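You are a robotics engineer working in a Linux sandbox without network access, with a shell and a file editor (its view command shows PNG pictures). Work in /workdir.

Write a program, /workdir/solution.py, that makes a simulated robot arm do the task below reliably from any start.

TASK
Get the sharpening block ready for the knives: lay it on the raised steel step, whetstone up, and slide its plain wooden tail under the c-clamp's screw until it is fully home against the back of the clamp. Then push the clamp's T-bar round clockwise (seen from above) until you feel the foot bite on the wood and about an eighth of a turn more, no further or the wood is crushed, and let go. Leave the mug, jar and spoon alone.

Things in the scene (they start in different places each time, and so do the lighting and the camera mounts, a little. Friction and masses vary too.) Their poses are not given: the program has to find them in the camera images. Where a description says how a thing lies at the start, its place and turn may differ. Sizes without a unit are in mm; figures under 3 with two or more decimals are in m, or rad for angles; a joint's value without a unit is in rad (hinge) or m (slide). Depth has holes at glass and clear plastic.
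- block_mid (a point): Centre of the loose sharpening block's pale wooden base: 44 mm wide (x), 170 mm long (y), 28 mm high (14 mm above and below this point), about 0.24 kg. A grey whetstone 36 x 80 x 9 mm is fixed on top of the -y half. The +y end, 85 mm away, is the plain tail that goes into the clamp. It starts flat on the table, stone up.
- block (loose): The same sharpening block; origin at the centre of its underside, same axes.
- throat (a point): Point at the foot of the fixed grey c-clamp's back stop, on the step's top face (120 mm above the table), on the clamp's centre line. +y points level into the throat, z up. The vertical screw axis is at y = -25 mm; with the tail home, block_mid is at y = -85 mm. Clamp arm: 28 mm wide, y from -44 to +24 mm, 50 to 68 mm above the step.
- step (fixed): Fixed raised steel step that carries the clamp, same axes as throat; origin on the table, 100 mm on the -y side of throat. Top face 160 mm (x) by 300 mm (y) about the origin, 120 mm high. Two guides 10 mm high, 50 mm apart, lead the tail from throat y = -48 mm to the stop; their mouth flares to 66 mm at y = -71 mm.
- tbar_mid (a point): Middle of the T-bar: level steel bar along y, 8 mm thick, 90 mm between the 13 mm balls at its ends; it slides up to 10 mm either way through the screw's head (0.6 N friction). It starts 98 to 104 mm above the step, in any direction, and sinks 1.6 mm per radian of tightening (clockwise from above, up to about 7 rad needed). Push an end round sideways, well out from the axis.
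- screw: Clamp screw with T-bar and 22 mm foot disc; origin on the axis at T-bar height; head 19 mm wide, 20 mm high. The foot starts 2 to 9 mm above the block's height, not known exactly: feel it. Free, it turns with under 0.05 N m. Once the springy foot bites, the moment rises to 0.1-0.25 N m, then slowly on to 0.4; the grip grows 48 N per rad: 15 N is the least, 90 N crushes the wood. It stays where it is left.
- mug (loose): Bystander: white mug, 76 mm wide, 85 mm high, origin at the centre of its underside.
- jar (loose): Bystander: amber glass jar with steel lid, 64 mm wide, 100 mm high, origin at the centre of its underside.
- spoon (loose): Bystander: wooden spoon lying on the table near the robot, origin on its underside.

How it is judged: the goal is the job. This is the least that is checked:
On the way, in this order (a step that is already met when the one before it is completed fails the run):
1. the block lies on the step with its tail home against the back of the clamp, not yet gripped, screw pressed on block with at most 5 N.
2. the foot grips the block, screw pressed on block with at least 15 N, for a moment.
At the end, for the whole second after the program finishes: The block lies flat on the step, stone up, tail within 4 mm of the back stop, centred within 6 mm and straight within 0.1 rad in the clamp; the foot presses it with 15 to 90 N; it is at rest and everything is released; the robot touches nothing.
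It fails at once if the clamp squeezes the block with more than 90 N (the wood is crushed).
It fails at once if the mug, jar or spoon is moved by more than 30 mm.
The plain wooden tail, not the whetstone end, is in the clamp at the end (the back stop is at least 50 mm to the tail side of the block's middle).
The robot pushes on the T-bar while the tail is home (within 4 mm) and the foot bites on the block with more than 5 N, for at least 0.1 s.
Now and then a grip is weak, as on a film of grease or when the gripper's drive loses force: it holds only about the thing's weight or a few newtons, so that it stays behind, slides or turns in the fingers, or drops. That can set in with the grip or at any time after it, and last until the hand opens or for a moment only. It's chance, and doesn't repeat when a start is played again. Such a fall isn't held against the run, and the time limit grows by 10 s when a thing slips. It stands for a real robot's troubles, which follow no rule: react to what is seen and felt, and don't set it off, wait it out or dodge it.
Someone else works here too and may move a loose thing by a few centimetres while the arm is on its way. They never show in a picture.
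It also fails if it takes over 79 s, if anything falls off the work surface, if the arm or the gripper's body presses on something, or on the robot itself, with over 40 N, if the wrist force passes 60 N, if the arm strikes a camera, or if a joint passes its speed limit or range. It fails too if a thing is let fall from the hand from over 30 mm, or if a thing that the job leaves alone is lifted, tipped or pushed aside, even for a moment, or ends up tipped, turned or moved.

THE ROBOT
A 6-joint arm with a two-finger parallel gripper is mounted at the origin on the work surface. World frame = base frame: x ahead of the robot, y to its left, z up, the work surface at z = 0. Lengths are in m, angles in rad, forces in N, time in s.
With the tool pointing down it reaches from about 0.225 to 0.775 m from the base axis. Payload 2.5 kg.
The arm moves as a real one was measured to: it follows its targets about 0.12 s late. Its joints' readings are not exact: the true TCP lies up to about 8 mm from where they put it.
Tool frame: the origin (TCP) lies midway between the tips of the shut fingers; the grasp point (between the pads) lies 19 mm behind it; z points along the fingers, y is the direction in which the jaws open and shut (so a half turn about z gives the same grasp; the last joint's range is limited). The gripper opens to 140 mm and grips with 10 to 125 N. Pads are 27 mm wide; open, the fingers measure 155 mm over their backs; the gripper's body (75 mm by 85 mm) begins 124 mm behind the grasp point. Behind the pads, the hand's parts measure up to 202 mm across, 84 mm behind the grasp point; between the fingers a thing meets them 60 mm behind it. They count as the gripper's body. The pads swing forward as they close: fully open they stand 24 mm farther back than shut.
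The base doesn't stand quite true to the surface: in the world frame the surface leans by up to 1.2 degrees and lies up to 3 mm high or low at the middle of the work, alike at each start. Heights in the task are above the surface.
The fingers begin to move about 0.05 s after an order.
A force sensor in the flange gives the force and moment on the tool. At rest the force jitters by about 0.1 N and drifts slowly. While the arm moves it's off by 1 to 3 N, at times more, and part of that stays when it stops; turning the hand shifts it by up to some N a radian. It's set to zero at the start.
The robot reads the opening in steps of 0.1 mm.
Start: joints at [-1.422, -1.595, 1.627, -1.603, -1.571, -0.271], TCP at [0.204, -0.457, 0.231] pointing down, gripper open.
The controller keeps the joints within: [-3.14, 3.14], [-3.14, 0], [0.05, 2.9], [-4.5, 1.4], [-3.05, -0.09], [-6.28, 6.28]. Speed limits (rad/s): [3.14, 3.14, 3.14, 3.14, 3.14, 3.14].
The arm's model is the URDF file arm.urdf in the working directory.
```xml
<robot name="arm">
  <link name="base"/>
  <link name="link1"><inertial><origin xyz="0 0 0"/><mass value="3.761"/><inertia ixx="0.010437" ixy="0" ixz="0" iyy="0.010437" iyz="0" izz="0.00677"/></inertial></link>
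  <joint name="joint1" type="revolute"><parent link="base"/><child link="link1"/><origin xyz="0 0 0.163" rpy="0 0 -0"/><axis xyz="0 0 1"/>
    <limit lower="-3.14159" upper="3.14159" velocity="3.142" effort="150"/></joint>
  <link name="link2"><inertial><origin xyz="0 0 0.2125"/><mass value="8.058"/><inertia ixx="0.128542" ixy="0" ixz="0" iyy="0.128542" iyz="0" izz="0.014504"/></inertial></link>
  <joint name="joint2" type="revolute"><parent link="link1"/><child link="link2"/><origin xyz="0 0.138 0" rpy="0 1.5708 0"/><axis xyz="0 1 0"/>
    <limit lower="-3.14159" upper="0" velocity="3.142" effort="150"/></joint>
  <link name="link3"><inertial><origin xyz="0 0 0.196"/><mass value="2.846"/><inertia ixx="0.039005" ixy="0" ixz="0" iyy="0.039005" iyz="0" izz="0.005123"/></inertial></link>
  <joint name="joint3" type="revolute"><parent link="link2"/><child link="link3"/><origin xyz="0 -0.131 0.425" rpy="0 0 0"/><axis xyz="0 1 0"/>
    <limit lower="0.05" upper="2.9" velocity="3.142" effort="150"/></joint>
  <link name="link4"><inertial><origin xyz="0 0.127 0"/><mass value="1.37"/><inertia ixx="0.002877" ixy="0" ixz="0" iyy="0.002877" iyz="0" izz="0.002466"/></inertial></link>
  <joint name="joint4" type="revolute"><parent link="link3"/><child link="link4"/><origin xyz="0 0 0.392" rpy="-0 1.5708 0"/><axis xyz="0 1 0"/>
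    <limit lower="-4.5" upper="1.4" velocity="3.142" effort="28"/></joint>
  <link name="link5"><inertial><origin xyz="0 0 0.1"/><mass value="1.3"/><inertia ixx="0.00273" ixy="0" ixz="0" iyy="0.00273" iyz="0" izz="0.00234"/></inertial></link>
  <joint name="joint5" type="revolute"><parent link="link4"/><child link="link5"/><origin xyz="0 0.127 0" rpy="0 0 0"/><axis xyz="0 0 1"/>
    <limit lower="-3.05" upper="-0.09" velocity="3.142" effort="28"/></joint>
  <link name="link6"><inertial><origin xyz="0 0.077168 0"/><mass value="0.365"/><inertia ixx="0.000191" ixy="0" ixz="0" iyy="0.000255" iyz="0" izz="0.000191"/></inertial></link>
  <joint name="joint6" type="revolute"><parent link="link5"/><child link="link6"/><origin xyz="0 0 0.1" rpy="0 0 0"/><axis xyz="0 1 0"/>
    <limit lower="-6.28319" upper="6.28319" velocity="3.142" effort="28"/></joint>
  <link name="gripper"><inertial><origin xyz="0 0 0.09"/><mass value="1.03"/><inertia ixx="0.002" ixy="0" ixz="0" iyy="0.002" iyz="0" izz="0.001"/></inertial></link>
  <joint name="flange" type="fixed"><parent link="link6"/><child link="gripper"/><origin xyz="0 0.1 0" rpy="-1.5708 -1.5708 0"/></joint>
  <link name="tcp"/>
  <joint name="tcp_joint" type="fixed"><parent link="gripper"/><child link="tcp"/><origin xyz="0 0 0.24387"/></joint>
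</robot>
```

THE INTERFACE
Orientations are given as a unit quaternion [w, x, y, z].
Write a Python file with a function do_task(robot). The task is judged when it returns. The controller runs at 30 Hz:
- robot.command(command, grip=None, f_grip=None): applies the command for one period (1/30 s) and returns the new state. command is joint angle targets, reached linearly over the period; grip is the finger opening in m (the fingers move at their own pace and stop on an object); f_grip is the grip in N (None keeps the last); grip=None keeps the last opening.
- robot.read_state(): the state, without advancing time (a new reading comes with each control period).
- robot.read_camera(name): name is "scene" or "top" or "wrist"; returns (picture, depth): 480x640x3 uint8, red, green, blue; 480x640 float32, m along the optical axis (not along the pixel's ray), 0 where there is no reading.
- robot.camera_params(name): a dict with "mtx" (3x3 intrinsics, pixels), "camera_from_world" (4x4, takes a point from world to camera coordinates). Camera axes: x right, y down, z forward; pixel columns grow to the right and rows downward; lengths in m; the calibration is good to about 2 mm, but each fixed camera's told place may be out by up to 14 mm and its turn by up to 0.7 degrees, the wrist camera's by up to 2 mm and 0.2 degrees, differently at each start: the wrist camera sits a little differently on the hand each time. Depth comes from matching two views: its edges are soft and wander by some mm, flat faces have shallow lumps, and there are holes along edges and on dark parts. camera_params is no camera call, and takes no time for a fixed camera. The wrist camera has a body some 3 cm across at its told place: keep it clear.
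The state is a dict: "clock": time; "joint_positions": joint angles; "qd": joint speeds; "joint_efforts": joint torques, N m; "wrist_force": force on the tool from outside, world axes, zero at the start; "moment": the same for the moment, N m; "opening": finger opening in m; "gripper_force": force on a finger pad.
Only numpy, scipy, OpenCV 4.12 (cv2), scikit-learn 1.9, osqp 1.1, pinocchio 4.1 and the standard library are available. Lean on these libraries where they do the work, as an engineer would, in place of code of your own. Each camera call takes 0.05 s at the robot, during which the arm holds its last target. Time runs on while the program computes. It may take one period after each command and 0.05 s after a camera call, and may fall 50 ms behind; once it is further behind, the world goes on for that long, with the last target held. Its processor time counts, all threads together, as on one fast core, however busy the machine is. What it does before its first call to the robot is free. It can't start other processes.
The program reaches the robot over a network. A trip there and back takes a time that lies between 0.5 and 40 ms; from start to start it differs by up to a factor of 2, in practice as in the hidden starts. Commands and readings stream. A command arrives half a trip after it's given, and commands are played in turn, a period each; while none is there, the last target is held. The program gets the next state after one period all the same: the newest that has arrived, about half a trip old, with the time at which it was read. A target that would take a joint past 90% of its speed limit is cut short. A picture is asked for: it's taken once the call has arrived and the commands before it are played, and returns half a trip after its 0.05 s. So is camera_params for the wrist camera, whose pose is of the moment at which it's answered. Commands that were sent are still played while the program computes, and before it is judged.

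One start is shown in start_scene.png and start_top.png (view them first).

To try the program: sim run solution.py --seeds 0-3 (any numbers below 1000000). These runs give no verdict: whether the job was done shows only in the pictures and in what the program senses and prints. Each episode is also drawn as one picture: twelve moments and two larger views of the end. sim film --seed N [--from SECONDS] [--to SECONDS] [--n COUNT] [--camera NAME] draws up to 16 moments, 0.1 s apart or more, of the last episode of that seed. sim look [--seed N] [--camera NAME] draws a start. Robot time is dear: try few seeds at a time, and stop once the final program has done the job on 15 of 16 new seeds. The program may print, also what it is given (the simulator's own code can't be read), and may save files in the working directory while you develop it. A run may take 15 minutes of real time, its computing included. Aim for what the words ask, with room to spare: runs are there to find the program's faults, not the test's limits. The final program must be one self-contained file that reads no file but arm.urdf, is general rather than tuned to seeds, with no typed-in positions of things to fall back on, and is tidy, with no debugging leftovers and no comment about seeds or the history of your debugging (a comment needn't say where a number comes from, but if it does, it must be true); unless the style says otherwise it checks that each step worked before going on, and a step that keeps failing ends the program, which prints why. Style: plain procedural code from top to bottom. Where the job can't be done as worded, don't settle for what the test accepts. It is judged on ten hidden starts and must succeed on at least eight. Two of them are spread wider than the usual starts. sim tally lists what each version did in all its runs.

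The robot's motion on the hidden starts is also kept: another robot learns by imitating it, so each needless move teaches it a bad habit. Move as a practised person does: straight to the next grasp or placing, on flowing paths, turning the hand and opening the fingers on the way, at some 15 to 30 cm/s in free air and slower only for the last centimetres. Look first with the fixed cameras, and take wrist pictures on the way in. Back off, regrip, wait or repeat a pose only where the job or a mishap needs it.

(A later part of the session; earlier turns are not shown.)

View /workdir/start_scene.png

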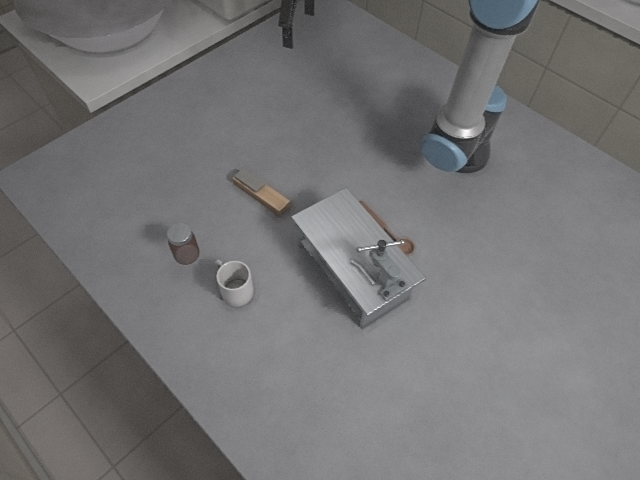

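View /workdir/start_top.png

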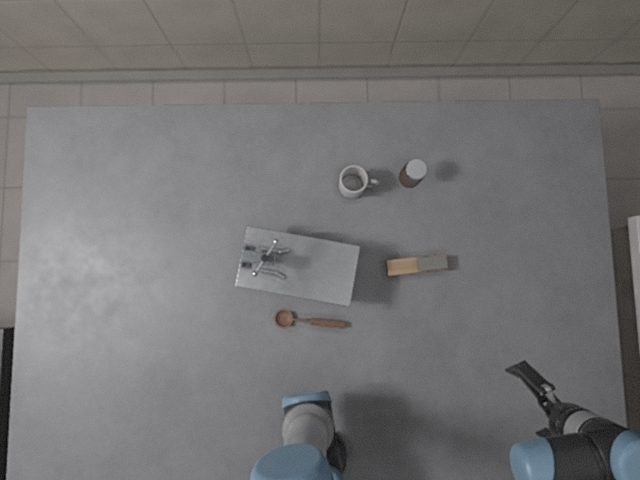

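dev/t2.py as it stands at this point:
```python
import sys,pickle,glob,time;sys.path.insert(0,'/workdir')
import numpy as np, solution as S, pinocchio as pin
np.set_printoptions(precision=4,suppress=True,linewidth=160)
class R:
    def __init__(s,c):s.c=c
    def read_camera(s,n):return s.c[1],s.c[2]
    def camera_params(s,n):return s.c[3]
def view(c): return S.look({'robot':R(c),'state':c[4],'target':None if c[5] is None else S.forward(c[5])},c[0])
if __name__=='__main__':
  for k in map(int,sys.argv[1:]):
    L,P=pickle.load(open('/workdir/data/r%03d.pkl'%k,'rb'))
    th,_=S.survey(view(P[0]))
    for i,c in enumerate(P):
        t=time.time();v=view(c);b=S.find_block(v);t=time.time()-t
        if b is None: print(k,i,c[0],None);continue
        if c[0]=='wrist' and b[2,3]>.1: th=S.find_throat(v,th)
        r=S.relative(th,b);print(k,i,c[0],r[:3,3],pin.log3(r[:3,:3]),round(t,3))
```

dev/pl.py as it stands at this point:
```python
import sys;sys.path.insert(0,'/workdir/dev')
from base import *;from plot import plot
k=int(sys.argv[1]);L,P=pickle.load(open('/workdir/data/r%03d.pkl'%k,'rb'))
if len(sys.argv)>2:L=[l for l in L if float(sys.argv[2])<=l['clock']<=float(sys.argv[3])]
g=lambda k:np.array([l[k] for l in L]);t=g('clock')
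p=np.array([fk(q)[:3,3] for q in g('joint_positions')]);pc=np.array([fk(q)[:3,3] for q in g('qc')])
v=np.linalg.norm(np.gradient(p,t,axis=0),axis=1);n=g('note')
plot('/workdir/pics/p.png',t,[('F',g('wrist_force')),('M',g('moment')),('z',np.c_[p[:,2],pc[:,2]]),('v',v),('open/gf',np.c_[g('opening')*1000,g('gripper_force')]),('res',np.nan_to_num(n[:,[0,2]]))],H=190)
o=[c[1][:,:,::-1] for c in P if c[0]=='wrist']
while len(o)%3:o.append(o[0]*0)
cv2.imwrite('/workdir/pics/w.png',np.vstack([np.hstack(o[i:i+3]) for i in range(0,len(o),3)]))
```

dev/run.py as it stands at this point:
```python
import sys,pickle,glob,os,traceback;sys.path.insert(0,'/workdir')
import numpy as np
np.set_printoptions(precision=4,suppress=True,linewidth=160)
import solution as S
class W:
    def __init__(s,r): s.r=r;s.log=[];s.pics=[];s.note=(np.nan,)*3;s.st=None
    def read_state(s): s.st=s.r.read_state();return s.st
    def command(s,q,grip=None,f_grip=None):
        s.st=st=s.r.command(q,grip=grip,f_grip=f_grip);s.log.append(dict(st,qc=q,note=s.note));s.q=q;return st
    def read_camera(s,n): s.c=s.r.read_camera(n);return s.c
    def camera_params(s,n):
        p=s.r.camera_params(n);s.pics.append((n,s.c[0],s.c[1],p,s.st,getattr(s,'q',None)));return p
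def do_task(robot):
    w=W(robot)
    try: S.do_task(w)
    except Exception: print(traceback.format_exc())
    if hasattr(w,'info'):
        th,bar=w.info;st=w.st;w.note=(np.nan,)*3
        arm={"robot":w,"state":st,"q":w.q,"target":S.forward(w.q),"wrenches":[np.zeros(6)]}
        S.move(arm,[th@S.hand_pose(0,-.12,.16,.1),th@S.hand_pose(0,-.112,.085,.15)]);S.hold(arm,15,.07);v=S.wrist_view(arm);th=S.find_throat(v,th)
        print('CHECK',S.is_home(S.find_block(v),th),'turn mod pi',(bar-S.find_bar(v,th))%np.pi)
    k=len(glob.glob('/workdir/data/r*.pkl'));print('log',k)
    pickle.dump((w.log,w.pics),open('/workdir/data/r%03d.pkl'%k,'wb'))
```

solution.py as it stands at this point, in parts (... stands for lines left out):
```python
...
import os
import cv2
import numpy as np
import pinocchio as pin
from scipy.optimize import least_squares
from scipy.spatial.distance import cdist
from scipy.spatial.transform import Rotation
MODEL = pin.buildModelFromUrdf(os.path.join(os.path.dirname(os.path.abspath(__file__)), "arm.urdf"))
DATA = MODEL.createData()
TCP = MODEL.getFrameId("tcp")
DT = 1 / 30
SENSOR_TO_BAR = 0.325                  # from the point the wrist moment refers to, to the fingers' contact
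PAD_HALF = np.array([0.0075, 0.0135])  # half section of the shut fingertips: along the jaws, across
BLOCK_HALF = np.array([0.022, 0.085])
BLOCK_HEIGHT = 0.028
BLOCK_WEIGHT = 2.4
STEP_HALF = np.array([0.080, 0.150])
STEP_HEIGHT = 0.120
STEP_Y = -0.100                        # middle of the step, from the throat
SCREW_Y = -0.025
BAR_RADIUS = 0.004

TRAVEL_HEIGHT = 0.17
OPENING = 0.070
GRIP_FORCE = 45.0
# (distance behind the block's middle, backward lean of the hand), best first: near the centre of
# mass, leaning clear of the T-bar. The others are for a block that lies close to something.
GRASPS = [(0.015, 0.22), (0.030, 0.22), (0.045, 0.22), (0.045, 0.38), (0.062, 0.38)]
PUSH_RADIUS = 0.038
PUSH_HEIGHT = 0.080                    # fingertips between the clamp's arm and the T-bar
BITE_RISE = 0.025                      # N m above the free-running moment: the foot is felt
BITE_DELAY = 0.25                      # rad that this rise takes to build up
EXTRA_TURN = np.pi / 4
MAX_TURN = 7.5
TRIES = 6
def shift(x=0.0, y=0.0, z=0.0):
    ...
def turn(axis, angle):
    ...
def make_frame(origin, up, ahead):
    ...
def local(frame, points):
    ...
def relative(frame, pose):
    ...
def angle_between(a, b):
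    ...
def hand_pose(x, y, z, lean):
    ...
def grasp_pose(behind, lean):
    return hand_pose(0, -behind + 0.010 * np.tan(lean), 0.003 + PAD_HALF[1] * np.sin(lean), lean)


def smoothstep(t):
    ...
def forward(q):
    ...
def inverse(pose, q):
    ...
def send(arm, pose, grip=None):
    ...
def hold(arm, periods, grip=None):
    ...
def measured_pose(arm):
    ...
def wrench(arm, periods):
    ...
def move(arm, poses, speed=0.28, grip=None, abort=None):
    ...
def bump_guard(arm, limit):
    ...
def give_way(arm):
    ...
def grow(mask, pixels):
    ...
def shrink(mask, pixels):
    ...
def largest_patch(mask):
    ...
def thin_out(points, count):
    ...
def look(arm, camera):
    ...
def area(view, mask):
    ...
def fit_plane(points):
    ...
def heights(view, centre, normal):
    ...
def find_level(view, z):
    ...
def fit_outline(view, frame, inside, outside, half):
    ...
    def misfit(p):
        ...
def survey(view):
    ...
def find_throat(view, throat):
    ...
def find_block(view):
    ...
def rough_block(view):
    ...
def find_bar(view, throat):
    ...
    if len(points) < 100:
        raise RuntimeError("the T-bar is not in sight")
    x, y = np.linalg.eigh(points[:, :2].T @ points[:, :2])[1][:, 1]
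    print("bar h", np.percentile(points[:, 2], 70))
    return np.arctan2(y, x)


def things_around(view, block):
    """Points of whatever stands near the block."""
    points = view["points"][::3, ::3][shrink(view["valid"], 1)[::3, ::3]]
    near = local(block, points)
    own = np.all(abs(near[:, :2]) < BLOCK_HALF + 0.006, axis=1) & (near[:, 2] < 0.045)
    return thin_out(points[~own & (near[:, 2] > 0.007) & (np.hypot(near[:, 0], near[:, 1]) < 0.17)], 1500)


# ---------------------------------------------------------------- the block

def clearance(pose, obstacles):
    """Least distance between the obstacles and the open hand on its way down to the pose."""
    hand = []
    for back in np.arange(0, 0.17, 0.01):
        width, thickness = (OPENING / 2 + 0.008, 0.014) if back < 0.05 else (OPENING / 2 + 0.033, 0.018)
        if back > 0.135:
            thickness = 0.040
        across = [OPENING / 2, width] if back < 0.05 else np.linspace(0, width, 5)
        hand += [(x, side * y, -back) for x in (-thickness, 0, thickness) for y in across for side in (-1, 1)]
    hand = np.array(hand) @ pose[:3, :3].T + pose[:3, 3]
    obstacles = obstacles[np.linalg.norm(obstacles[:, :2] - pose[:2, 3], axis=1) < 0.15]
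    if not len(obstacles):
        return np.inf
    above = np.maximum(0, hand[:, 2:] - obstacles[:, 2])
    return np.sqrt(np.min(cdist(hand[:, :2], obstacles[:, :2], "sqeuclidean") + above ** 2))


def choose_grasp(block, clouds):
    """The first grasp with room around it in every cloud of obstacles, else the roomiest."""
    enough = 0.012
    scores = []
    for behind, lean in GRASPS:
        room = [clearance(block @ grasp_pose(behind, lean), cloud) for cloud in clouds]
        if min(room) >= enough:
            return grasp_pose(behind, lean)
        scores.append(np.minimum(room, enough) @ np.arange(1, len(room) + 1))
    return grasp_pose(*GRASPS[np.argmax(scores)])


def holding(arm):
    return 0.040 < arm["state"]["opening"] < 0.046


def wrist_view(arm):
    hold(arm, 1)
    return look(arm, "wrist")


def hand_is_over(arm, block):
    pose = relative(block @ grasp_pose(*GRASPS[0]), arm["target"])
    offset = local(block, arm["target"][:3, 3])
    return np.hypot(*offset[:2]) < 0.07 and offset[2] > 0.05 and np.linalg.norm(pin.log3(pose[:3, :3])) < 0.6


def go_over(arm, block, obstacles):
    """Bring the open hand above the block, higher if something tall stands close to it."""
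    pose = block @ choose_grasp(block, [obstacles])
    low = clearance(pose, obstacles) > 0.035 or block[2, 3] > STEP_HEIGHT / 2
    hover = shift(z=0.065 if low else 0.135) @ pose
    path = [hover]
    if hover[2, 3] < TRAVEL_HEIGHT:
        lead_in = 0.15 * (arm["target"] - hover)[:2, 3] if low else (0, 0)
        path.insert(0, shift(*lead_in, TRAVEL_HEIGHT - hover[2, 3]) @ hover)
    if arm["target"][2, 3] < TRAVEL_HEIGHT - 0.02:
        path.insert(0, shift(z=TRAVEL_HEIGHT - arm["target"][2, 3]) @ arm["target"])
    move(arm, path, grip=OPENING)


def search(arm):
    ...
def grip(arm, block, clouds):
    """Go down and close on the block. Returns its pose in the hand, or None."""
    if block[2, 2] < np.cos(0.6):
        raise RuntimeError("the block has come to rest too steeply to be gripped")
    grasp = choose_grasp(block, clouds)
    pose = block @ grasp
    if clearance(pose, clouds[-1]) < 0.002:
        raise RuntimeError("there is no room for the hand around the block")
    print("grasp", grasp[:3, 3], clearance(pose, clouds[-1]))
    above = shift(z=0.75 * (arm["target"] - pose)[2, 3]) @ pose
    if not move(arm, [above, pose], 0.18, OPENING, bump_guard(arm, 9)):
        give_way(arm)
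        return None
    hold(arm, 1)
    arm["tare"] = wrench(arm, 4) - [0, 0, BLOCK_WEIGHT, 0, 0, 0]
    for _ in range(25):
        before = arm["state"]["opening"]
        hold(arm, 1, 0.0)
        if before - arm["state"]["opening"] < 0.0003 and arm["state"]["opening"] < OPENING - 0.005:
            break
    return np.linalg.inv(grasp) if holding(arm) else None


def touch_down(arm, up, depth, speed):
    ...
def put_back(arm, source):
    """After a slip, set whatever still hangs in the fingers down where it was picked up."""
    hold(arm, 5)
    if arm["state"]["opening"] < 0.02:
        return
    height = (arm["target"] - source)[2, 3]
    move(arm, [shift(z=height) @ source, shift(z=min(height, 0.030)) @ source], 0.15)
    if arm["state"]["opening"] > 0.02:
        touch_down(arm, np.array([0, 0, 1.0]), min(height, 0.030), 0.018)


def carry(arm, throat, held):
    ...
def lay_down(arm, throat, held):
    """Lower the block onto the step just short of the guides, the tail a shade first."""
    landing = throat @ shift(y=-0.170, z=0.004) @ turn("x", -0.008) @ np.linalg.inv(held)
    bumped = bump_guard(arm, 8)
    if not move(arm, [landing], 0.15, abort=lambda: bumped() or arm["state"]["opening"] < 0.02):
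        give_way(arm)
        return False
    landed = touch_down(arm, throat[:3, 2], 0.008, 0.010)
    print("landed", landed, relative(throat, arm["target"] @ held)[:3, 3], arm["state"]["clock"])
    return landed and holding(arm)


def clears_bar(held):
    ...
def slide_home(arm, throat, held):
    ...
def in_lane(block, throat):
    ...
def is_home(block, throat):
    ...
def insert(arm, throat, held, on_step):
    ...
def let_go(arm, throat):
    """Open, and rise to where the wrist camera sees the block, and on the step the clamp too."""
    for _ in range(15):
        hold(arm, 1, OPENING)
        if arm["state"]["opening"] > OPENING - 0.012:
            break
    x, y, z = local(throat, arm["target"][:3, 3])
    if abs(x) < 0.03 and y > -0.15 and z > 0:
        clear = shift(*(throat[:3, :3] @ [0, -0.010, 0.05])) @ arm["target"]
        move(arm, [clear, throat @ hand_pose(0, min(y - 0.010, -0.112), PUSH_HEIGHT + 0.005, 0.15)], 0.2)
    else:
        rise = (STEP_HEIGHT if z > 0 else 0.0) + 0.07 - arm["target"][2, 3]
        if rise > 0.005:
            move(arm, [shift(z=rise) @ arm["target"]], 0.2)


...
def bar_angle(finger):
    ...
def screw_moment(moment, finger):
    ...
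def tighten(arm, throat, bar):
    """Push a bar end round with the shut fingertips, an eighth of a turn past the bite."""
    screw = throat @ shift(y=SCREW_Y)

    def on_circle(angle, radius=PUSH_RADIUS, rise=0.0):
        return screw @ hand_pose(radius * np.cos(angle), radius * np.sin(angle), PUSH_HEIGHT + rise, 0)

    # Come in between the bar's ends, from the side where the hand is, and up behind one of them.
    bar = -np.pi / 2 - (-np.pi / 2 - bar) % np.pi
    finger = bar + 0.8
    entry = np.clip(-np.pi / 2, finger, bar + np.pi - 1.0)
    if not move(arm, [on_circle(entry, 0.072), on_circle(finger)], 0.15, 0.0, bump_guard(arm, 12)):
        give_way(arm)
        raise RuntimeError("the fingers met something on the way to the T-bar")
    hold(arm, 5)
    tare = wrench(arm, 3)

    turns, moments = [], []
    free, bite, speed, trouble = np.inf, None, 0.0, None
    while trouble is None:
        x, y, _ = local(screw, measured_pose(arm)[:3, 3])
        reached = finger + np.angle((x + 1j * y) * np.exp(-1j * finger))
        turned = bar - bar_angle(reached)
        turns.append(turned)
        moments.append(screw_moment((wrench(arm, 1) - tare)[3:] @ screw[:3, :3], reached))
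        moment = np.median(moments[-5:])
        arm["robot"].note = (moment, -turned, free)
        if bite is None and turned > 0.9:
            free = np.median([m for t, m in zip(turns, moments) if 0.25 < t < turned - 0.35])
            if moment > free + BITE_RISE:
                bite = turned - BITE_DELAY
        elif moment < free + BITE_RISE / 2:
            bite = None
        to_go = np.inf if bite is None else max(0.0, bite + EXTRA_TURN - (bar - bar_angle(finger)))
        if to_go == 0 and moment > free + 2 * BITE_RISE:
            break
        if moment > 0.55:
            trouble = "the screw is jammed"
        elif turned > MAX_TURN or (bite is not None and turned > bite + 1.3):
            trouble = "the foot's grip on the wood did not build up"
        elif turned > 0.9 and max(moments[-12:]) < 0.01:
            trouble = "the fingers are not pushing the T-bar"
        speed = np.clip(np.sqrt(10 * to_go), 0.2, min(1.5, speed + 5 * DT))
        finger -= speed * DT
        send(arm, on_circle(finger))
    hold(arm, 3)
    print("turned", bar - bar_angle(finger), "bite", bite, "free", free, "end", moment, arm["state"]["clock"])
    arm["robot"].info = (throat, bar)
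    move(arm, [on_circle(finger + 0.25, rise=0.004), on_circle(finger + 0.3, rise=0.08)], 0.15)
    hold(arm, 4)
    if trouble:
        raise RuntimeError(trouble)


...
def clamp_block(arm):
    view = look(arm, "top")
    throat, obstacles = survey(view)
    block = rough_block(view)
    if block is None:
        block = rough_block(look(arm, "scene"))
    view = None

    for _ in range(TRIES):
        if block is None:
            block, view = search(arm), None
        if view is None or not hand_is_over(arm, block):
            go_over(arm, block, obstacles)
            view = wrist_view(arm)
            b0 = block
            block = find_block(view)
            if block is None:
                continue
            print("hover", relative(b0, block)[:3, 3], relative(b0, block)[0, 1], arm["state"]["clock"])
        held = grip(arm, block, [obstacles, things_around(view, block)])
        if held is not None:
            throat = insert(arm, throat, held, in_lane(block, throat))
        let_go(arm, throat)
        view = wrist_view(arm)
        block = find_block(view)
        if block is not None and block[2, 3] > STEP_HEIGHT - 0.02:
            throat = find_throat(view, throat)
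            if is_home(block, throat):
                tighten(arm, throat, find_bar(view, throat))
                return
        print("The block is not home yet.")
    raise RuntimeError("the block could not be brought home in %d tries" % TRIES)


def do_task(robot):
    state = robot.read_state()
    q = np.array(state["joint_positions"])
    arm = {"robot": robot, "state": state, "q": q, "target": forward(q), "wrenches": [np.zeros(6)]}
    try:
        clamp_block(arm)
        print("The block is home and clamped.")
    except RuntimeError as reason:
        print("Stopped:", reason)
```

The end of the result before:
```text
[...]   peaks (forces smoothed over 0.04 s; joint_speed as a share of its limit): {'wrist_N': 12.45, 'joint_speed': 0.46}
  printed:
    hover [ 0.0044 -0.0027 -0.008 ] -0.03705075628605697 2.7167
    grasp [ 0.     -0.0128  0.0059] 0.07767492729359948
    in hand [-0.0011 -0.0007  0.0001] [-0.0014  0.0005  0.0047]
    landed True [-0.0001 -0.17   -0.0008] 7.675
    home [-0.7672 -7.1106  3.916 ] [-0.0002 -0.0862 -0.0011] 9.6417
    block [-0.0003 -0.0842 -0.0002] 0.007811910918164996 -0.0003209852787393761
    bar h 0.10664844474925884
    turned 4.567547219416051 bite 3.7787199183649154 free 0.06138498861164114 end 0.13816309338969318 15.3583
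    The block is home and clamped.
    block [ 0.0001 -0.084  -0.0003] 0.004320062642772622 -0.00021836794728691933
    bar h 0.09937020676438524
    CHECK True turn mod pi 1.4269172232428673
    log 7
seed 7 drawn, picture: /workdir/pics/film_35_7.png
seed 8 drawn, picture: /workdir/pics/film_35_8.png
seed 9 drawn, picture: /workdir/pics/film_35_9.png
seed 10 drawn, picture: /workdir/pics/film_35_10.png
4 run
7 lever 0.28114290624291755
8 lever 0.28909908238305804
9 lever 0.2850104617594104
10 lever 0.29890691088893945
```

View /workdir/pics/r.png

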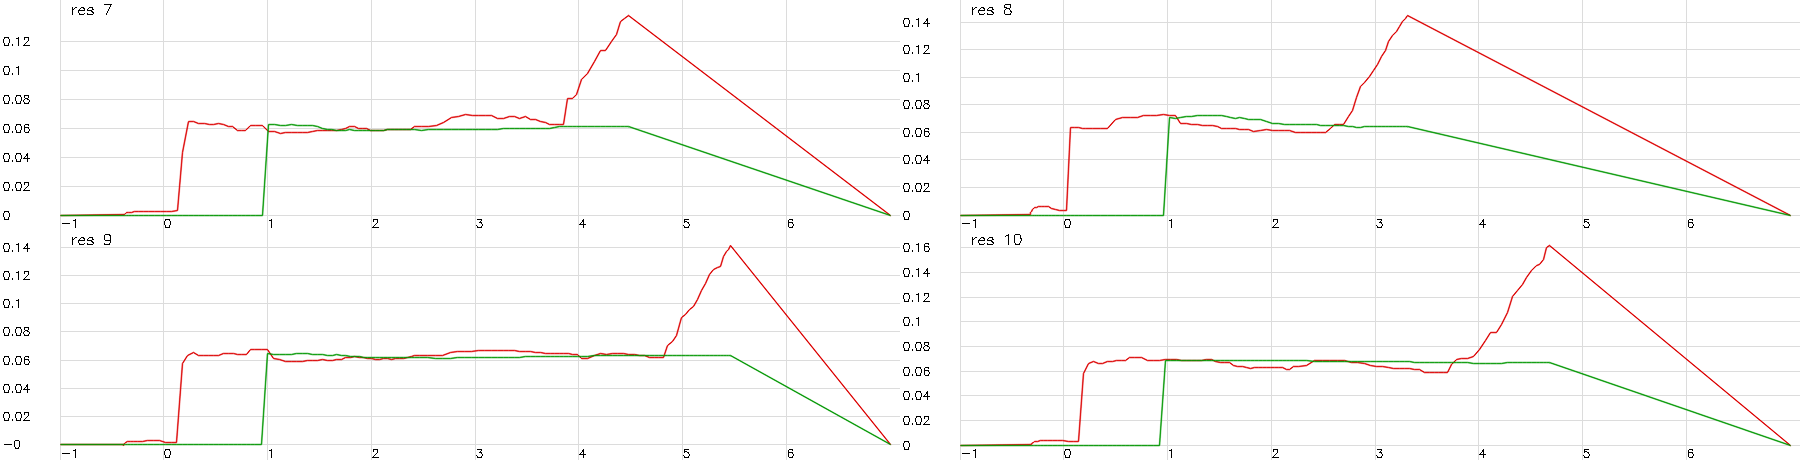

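```bash
cd /workdir/dev; cat > t3.py <<'E'
from t2 import *
for k,tn in [(2,1.5),(6,1.0),(8,2.1),(10,2.5)]:
    L,P=pickle.load(open('/workdir/data/r%03d.pkl'%k,'rb'));b=S.find_block(view(P[1]))
    t=np.array([l['clock'] for l in L]);p=S.forward(L[np.argmin(abs(t-tn))]['joint_positions'])[:3,3]
    print(k,tn,p-b[:3,3],np.linalg.norm(p-b[:3,3]))
E
python3 t3.py
```

View /workdir/pics/film_35_9.png

```text
2 1.5 [-0.0678 -0.0266  0.1791] 0.19334385023672887
6 1.0 [-0.1005 -0.1884  0.2146] 0.3027589849310494
8 2.1 [-0.0559 -0.0675  0.1603] 0.18266915643360454
10 2.5 [ 0.0183 -0.0436  0.1773] 0.18352019465330027
```

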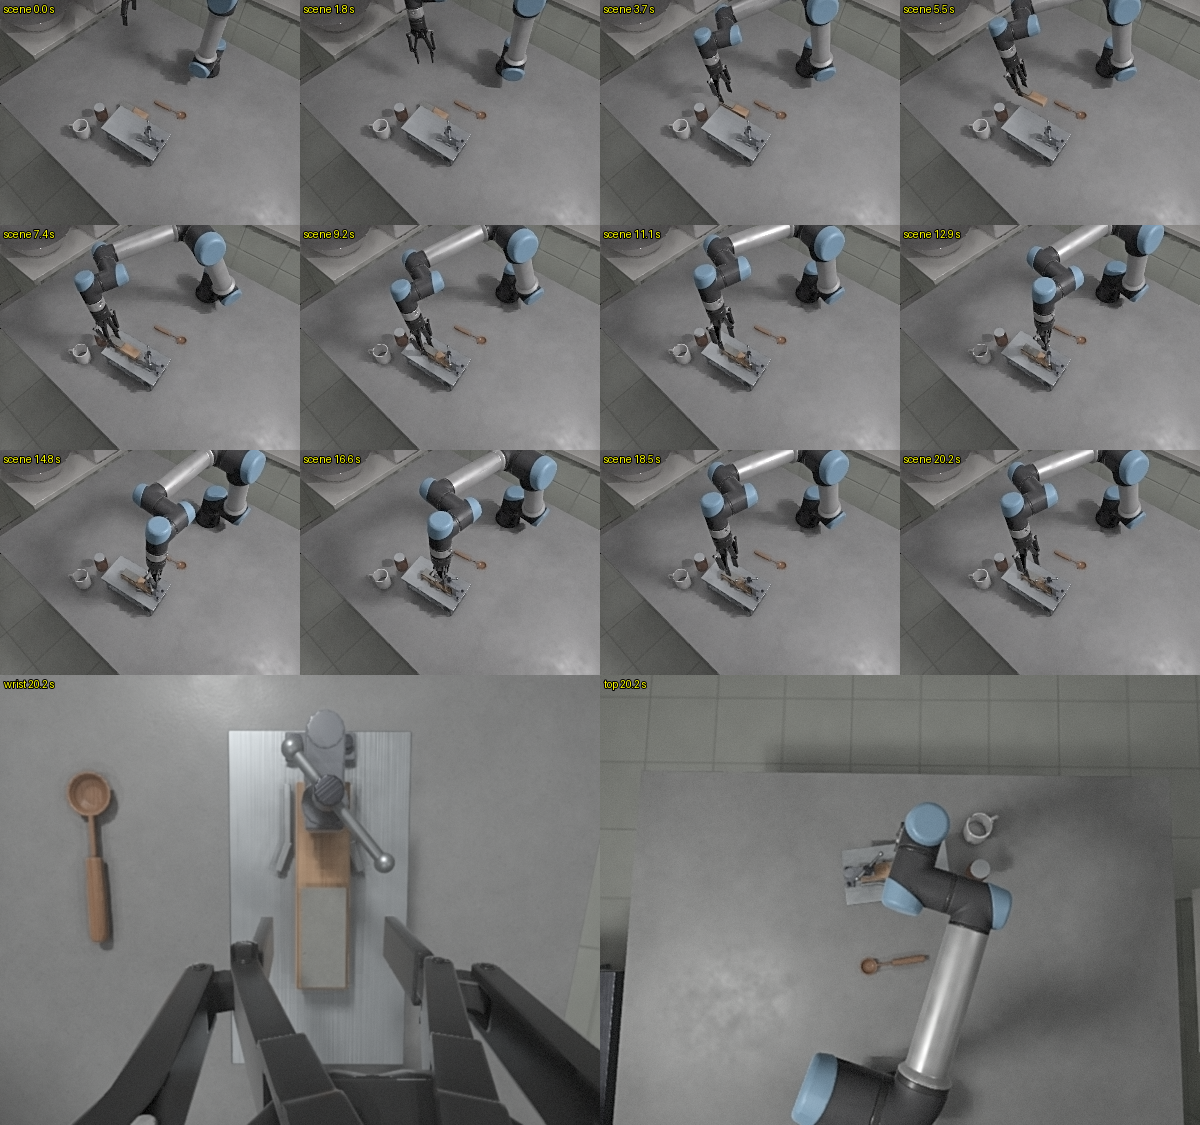

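```bash
cd /workdir; sed -i 's/^GRIP_FORCE = 45.0/GRIP_FORCE = 60.0/; s/0.065 if low else 0.135/0.065 if low else 0.125/' solution.py
cat > dev/mk.py <<'E'
import sys
name,cond,n=sys.argv[1:4]
r=open('/workdir/dev/run.py').read()
r=r.replace('def do_task','''
_ft=S.find_throat
class W2(W):
    left=None;th=None
    def command(s,q,grip=None,f_grip=None):
        if s.th is None and s.pics:
            sys.path.insert(0,'/workdir/dev');import t2
            s.th=S.survey(t2.view(s.pics[0]))[0]
        x,y,z=S.local(s.th,S.forward(q)[:3,3]);z+=.12
        if s.left is None and s.st['gripper_force']>30 and (%s): s.left=%s;print('INJECT',s.st['clock'],x,y,z);s.keep=s.st['opening']
        if s.left:
            s.left-=1
            if grip is not None and grip>.06: s.left=0;return W.command(s,q,grip,f_grip)
            st=dict(W.command(s,q,.047 if s.left else 0.,f_grip));st['opening']=s.keep;s.tail=3;return st
        st=W.command(s,q,grip,f_grip)
        if getattr(s,'tail',0):s.tail-=1;st=dict(st,opening=min(st['opening'],s.keep))
        return st
def do_task'''%(cond,n)).replace('w=W(robot)','w=W2(robot)')
open('/workdir/dev/inj_%s.py'%name,'w').write(r)
E
python3 dev/mk.py stay "z>0.008" 10; python3 dev/mk.py lift "z>0.12" 5; python3 dev/mk.py edge "y>-0.31 and z>.15" 5; python3 dev/mk.py slide "y>-0.14" 200
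(sim run dev/inj_stay.py --seeds 0-0; sim run dev/inj_lift.py --seeds 11-11; sim run dev/inj_edge.py --seeds 6-6; sim run dev/inj_slide.py --seeds 3-3) 2>&1
```

```text
seed 0: ran (23.47 s, 0.12 s of it while the program computed)
  peaks (forces smoothed over 0.04 s; joint_speed as a share of its limit): {'wrist_N': 13.96, 'joint_speed': 0.39}
  printed:
    hover [ 0.      0.0053 -0.0072] -0.009091675779069209 2.975
    grasp [ 0.     -0.0128  0.0059] 0.0653750169960438
    INJECT 4.3917 0.14740647603948184 -0.3850621996323803 0.012082865001169077
    The block slipped in the fingers.
    The block is not home yet.
    grasp [ 0.     -0.0128  0.0059] 0.06506620513908969
    in hand [ 0.0007  0.0002 -0.0004] [-0.0012 -0.0004 -0.0009]
    landed True [-0.0001 -0.17   -0.0005] 10.325
    home [-2.9594 -8.4997  7.0229] [-0.0001 -0.0862 -0.0007] 12.2917
    block [ 0.0002 -0.0841 -0.0003] 0.0014865807503773173 -0.0002580190484637219
    bar h 0.10778499227866217
    turned 6.250552253407071 bite 5.460443060920582 free 0.06438493302622378 end 0.14983602558786685 19.4417
    The block is home and clamped.
    block [ 0.0002 -0.0838 -0.0003] 0.0019646349496746686 -0.00039087197149252335
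    bar h 0.09789820753258988
    CHECK True turn mod pi 3.047255334574497
    log 11
seed 0 drawn, picture: /workdir/pics/film_36_0.png
1 run
seed 11: ran (23.3 s, 0.11 s of it while the program computed)
  peaks (forces smoothed over 0.04 s; joint_speed as a share of its limit): {'wrist_N': 13.98, 'joint_speed': 0.34}
  printed:
    hover [ 0.013   0.0025 -0.0067] -0.02186872383428922 2.775
    grasp [ 0.     -0.0128  0.0059] 0.06683108774383315
    INJECT 4.6917 0.1646652355346108 -0.4369413461310467 0.1265679693849731
    The block slipped in the fingers.
    The block is not home yet.
    grasp [ 0.     -0.0128  0.0059] 0.06064496685752625
    in hand [ 0.0011 -0.0001 -0.0014] [ 0.0006 -0.0014  0.0028]
    landed True [-0.0001 -0.17   -0.0005] 11.8833
    home [-1.2086 -7.5159  5.4663] [ 0.     -0.0866 -0.0009] 13.7833
    block [-0.0001 -0.0843 -0.0004] 0.0067606961133470644 -0.0003718761595097793
    bar h 0.10255270993672326
    turned 3.1625389899568725 bite 2.370230514861473 free 0.06344409918799343 end 0.1461457770984004 19.2917
    The block is home and clamped.
    block [ 0.0004 -0.0835 -0.0004] 0.0011282693269451566 1.2445891446826494e-05
    bar h 0.09766787571089897
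    CHECK True turn mod pi 3.1133902256643937
    log 12
seed 11 drawn, picture: /workdir/pics/film_37_11.png
1 run
seed 6: ran (9.3 s, 0.06 s of it while the program computed)
  peaks (forces smoothed over 0.04 s; joint_speed as a share of its limit): {'wrist_N': 7.95, 'joint_speed': 0.57}
  printed:
    hover [-0.0003  0.005  -0.0063] -0.025232903254679556 2.6833
    grasp [ 0.     -0.0128  0.0059] 0.06417441478058601
    INJECT 5.4833 0.002507045360903902 -0.3088745724495782 0.16094609600910115
    The block slipped in the fingers.
    The block is not home yet.
    hover [ 0.0005 -0.0165 -0.0035] -0.0037278234927740775 7.925
    Stopped: the block has come to rest too steeply to be gripped
    log 13
seed 6 drawn, picture: /workdir/pics/film_38_6.png
1 run
seed 3: ran (25.88 s, 0.28 s of it while the program computed)
  peaks (forces smoothed over 0.04 s; joint_speed as a share of its limit): {'wrist_N': 11.96, 'joint_speed': 0.52}; upsets: ['block was moved 25 mm at 1.0 s']
  printed:
    hover [-0.0139  0.0351 -0.0065] -0.01929633364725494 2.45
    grasp [ 0.     -0.0128  0.0059] 0.09145503848885474
    in hand [-0.     -0.0001  0.0007] [ 0.0004 -0.0014  0.0076]
    landed True [-0.     -0.17   -0.0004] 7.375
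    INJECT 7.8417 -0.0023959019131010477 -0.1380832557700579 0.12100091768707416
    home [-0.1471 -0.9763  2.5309] [-0.0001 -0.0792 -0.0007] 9.975
    block [ 0.0009 -0.1418 -0.    ] 0.006211865171406338 -0.0007480591991573114
    The block is not home yet.
    grasp [ 0.    -0.058  0.008] 0.02702986616211207
    home [-1.8291 -8.4962  5.517 ] [ 0.0001 -0.0845  0.0005] 15.0
    block [ 0.0008 -0.0849 -0.0001] 0.004253669955515926 -0.00017097465514280386
    bar h 0.10834463548076097
    turned 5.266694903426367 bite 4.477179943588198 free 0.06233167791806305 end 0.14812442179083804 21.7
    The block is home and clamped.
    block [ 0.0004 -0.0838  0.    ] 0.00012072032662940165 -0.00018375077845724847
    bar h 0.1001995007968013
    CHECK True turn mod pi 2.0682059777775166
    log 14
seed 3 drawn, picture: /workdir/pics/film_39_3.png
1 run
```

```bash
cd /workdir; sim film --seed 6 --from 5.3 --to 8 --n 12 --camera scene; cd dev; python3 pl.py 13; python3 t2.py 13
```

View /workdir/pics/film_38_6.png

```text
picture: /workdir/pics/part_0_6.png
13 0 top [ 0.011  -0.5077 -0.1177] [-0.0007 -0.0008 -0.1602] 0.02
13 1 wrist [ 0.0115 -0.5028 -0.1263] [ 0.0091  0.0076 -0.1349] 0.027
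13 2 wrist [-0.0042 -0.2733 -0.0403] [ 0.8885  0.0014 -0.0154] 0.026
13 3 wrist [-0.0039 -0.281  -0.0552] [ 0.9611 -0.0014 -0.0123] 0.027
```

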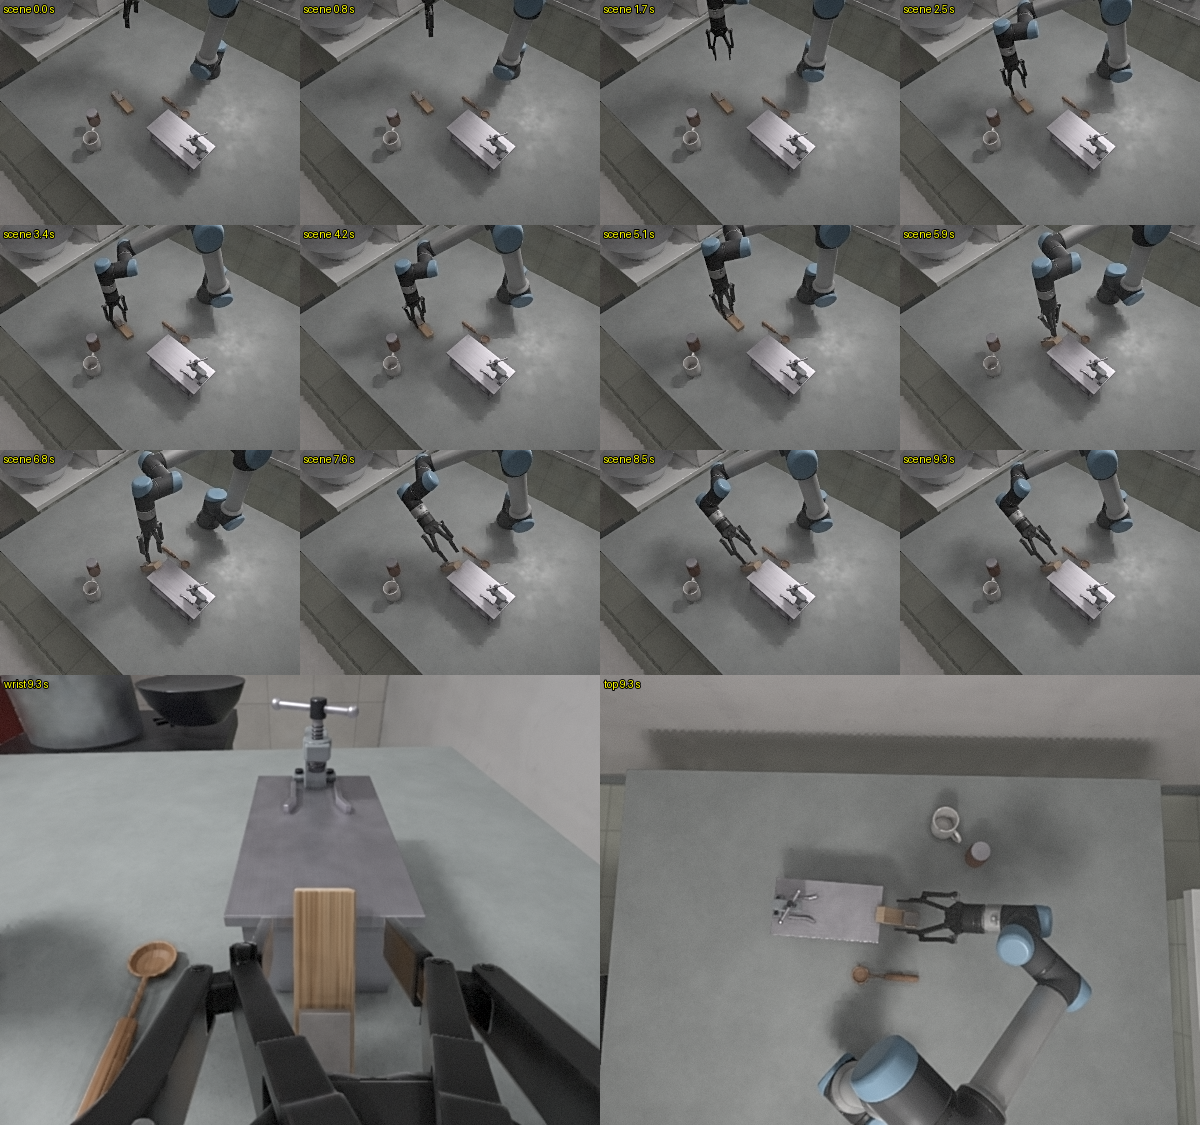

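```bash
cd /workdir; python3 - <<'E'
s=open('solution.py').read()
s=s.replace('PAD_HALF[1] * np.sin(lean)','PAD_HALF[1] * abs(np.sin(lean))').replace('OPENING = 0.070','OPENING = 0.064')
a=s.index('def things_around');b=s.index('# ---------------------------------------------------------------- the block')
s=s[:a]+'''def things_around(view, block):
    """Points of whatever stands near the block, on the same face."""
    points = view["points"][::3, ::3][shrink(view["valid"], 1)[::3, ::3]]
    near = local(block, points)
    own = np.all(abs(near[:, :2]) < BLOCK_HALF + 0.006, axis=1) & (near[:, 2] < 0.045)
    raised = points[:, 2] > block[2, 3] - BLOCK_HALF @ abs(block[2, :2]) + 0.008
    return thin_out(points[~own & raised & (np.hypot(near[:, 0], near[:, 1]) < 0.17)], 1500)


'''+s[b:]
s=s.replace('''    obstacles = obstacles[np.linalg.norm(obstacles[:, :2] - pose[:2, 3], axis=1) < 0.15]
''','''    obstacles = obstacles[(np.linalg.norm(obstacles[:, :2] - pose[:2, 3], axis=1) < 0.15)
                          & (obstacles[:, 2] > pose[2, 3] - 0.002)]
''')
a=s.index('def choose_grasp');b=s.index('def holding')
s=s[:a]+'''def choose_grasp(block, clouds):
    """The first grasp with room around it in every cloud of obstacles, else the roomiest.

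    Later clouds count for more. On a block that leans on something, the hand stays fairly upright.
    """
    pitch = np.arcsin(block[2, 1])
    if abs(pitch) > 1.25 or abs(block[2, 0]) > 0.5 or block[2, 2] < 0:
        raise RuntimeError("the block has come to rest too steeply to be gripped")
    grasps = [grasp_pose(behind, np.clip(lean + pitch, -0.6, 0.6) - pitch) for behind, lean in GRASPS]
    enough = 0.012
    scores = []
    for grasp in grasps:
        room = [clearance(block @ grasp, cloud) for cloud in clouds]
        if min(room) >= enough:
            return grasp
        scores.append(np.minimum(room, enough) @ np.arange(1, len(room) + 1))
    return grasps[np.argmax(scores)]


'''+s[b:]
a=s.index('def hand_is_over');b=s.index('def go_over')
s=s[:a]+'''def hand_is_over(arm, block, obstacles):
    pose = block @ choose_grasp(block, [obstacles])
    x, y, z = (arm["target"] - pose)[:3, 3]
    return np.hypot(x, y) < 0.07 and z > 0.04 and np.linalg.norm(pin.log3(relative(pose, arm["target"])[:3, :3])) < 0.6


'''+s[b:]
s=s.replace('''    if block[2, 2] < np.cos(0.6):
        raise RuntimeError("the block has come to rest too steeply to be gripped")
''','')
s=s.replace('''    hold(arm, 5)
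    if arm["state"]["opening"] < 0.02:
        return
''','''    hold(arm, 12)
    if arm["state"]["opening"] < 0.02:
        return
''')
s=s.replace('''    landing = throat @ shift(y=-0.170, z=0.004) @ turn("x", -0.008) @ np.linalg.inv(held)
''','''    along = -0.170 if clears_bar(held) else -0.210
    landing = throat @ shift(y=along, z=0.004) @ turn("x", -0.008) @ np.linalg.inv(held)
''')
s=s.replace('''        rise = (STEP_HEIGHT if z > 0 else 0.0) + 0.07 - arm["target"][2, 3]
''','''        over_step = abs(x) < STEP_HALF[0] and y > STEP_Y - STEP_HALF[1] and z > 0
        rise = (STEP_HEIGHT if over_step else 0.0) + 0.07 - arm["target"][2, 3]
''')
s=s.replace('on_circle(finger + 0.3, rise=0.08)','on_circle(finger + 0.3, rise=0.05)')
a=s.index('    view = None\n\n    for _ in range(TRIES)');b=s.index('def do_task')
s=s[:a]+'''    view = None

    # Each round is one action and one wrist picture: first going over the block, then placing it.
    for _ in range(ROUNDS):
        if block is None:
            block, view = search(arm), None
        if view is None or not hand_is_over(arm, block, obstacles):
            go_over(arm, block, obstacles)
        else:
            held = grip(arm, block, [obstacles, things_around(view, block)])
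            if held is not None:
                throat = insert(arm, throat, held, in_lane(block, throat))
            let_go(arm, throat)
        view = wrist_view(arm)
        block = find_block(view)
        if block is not None and block[2, 3] > STEP_HEIGHT - 0.02:
            throat = find_throat(view, throat)
            if is_home(block, throat):
                tighten(arm, throat, find_bar(view, throat))
                return
    raise RuntimeError("the block could not be brought home, despite repeated tries")


'''+s[b:]
s=s.replace('TRIES = 6','ROUNDS = 9')
open('solution.py','w').write(s)
E
sed -i 's/grip>.06/grip>.055/' dev/mk.py
cat > dev/t4.py <<'E'
from t2 import *
import cv2
for k in range(15):
    L,P=pickle.load(open('/workdir/data/r%03d.pkl'%k,'rb'))
    o=[]
    for c in P[:4]:
        v=view(c);b=S.find_block(v)
        if b is None: continue
        q=S.local(b,v['points']);col=cv2.blur(c[1],(3,3)).astype(float);r=(col[...,0]-col[...,2]-4)/col[...,0].clip(1)
        m=v['valid']&(abs(q[...,0])<.015)&(q[...,2]>.02)&(q[...,2]<.045)
        h=S.find_level(v,0)[2];sp=v['wood']&v['valid']&(np.hypot(q[...,0],q[...,1])>.1)&(h<.06)&(h>.004)
        o+=['| %.2f %.2f %2.0f'%(np.percentile(r[m&(q[...,1]>.01)&(q[...,1]<.075)],10),np.percentile(r[m&(q[...,1]<-.012)&(q[...,1]>-.07)],90),np.percentile(h[sp],98)*1e3 if sp.sum()>50 else 0)]
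    print(k,*o)
E
cd dev; python3 t4.py; cd ..
python3 dev/mk.py edge "y>-0.31 and z>.15" 5; python3 dev/mk.py edge2 "y>-0.275 and z>.15" 5;  python3 dev/mk.py stage "y>-0.24 and z>.15" 5
(sim run dev/inj_edge.py --seeds 6-6; sim run dev/inj_edge2.py --seeds 7-7; sim run dev/inj_stage.py --seeds 10-10) 2>&1
```

```text
0 | 0.24 0.03 22 | 0.25 -0.01 21 | 0.25 -0.01 20 | 0.24 -0.01 19
1 | 0.24 0.03 22 | 0.25 -0.01 21 | 0.25 -0.01 20 | 0.24 -0.01 19
2 | 0.24 0.03 24 | 0.27 0.01  0 | 0.26 0.00 20 | 0.28 0.01 19
3 | 0.23 0.05 20 | 0.26 0.02 20 | 0.26 0.02 20 | 0.27 0.02 20
4 | 0.24 0.06 19 | 0.28 0.01 21 | 0.28 0.01 20 | 0.28 0.01 13
5 | 0.26 0.05 18 | 0.28 0.02  0 | 0.28 0.02 20 | 0.28 0.02 18
6 | 0.25 0.03 23 | 0.28 0.01 20 | 0.28 0.01 20 | 0.26 0.01 13
7 | 0.28 0.03 22 | 0.31 -0.02  0 | 0.30 -0.02 21 | 0.30 -0.01 20
8 | 0.24 0.07 21 | 0.28 0.03 21 | 0.27 0.03 20 | 0.25 0.03 20
9 | 0.27 0.03 21 | 0.29 0.00  0 | 0.28 0.00 20 | 0.28 0.00 20
10 | 0.26 0.03 20 | 0.27 0.00 20 | 0.26 -0.01 20 | 0.21 -0.01 20
11 | 0.25 0.03 18 | 0.28 0.01 20 | 0.28 0.02 21 | 0.28 0.02 20
12 | 0.25 0.04 23 | 0.30 -0.02 20 | 0.29 -0.01 20 | 0.30 -0.02 20
13 | 0.24 0.06 19 | 0.28 0.01 21 | 0.26 0.24 20 | 0.31 0.01 20
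14 | 0.25 0.03 23 | 0.28 0.01 20 | 0.28 0.01 20 | 0.28 0.01 17
seed 6: ran (28.67 s, 0.12 s of it while the program computed)
  peaks (forces smoothed over 0.04 s; joint_speed as a share of its limit): {'wrist_N': 11.12, 'joint_speed': 0.55}
  printed:
    grasp [ 0.     -0.0128  0.0059] 0.0650213768436353
    INJECT 5.4417 0.0024609043603960427 -0.30867666881295863 0.16094609600385346
    The block slipped in the fingers.
    grasp [ 0.     -0.0188  0.0078] 0.0351667817827872
    in hand [ 0.0007 -0.0017 -0.0007] [ 0.007  -0.0065 -0.0036]
    landed True [-0.0001 -0.21    0.0007] 12.5
    block [-0.0001 -0.211  -0.0001] 0.00044163046670570646 -0.00025373853885038276
    block [-0.     -0.2115 -0.0001] 0.011699956979580687 -3.395512695413025e-05
    grasp [ 0.    -0.058  0.008] inf
    home [-2.3119 -7.2328  6.042 ] [ 0.     -0.0839 -0.001 ] 18.7167
    block [ 0.0009 -0.0843 -0.0002] -0.0015508040339466723 -0.00015767419348659823
    bar h 0.10478628508487624
    turned 4.3591645345533365 bite 3.567167089524074 free 0.06481532298090896 end 0.15160979028543622 24.85
    The block is home and clamped.
    block [ 0.001  -0.0837 -0.0002] -0.011579600598115932 2.142893115892112e-06
    bar h 0.09827324651763009
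    CHECK True turn mod pi 1.1321064219714545
    log 15
seed 6 drawn, picture: /workdir/pics/film_40_6.png
1 run
seed 7: ran (26.84 s, 0.19 s of it while the program computed)
  peaks (forces smoothed over 0.04 s; joint_speed as a share of its limit): {'wrist_N': 10.17, 'joint_speed': 0.43}
  printed:
    grasp [ 0.     -0.0128  0.0059] 0.06096840064284232
    INJECT 5.3667 -0.012180983717722138 -0.27042453987674897 0.16094609903167617
    The block slipped in the fingers.
    grasp [ 0.     -0.0128  0.0059] 0.0672588097253066
    in hand [-0.0003  0.0004  0.0001] [-0.0005  0.0003  0.0012]
    landed True [-0.     -0.17   -0.0005] 14.4083
    home [-0.5354 -7.139   3.6921] [ 0.     -0.0859 -0.0005] 16.4083
    block [ 0.0013 -0.0843 -0.0003] 0.008511878752588421 -0.00018214961330589762
    bar h 0.10694181537177491
    turned 5.61050392451558 bite 4.818397624830354 free 0.06294562775816268 end 0.15582328758189723 23.0083
    The block is home and clamped.
    block [ 0.0013 -0.0844 -0.0002] 0.010238856610390312 -0.0001674030668371999
    bar h 0.097983395964472
    CHECK True turn mod pi 2.452042774660851
    log 16
seed 7 drawn, picture: /workdir/pics/film_41_7.png
1 run
seed 10: ran (22.19 s, 0.24 s of it while the program computed)
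  peaks (forces smoothed over 0.04 s; joint_speed as a share of its limit): {'wrist_N': 11.75, 'joint_speed': 0.45}
  printed:
    grasp [ 0.     -0.0128  0.0059] 0.08065697385746978
    INJECT 5.8 0.0006017566298322611 -0.2392251655337093 0.16094609991160558
    in hand [-0.0019  0.0004 -0.034 ] [ 0.1579 -0.0929 -0.04  ]
    block [-0.0045 -0.2355 -0.0002] 0.11147791638932504 3.682754840948146e-05
    grasp [ 0.     -0.0428  0.0059] inf
    home [-0.875  -9.1574  4.7006] [ 0.0001 -0.0846 -0.0001] 12.3333
    block [-0.0014 -0.0842 -0.0003] -0.0009324103454821188 -0.0002785279438032512
    bar h 0.10651294599215595
    turned 4.626534064245071 bite 3.8397968990198237 free 0.06015222295007526 end 0.14188872823324988 18.2333
    The block is home and clamped.
    block [-0.0004 -0.0838 -0.0003] -0.006862264533726332 4.900634858616562e-05
    bar h 0.0992720620457493
    CHECK True turn mod pi 1.4751150459197415
    log 17
seed 10 drawn, picture: /workdir/pics/film_42_10.png
1 run
```

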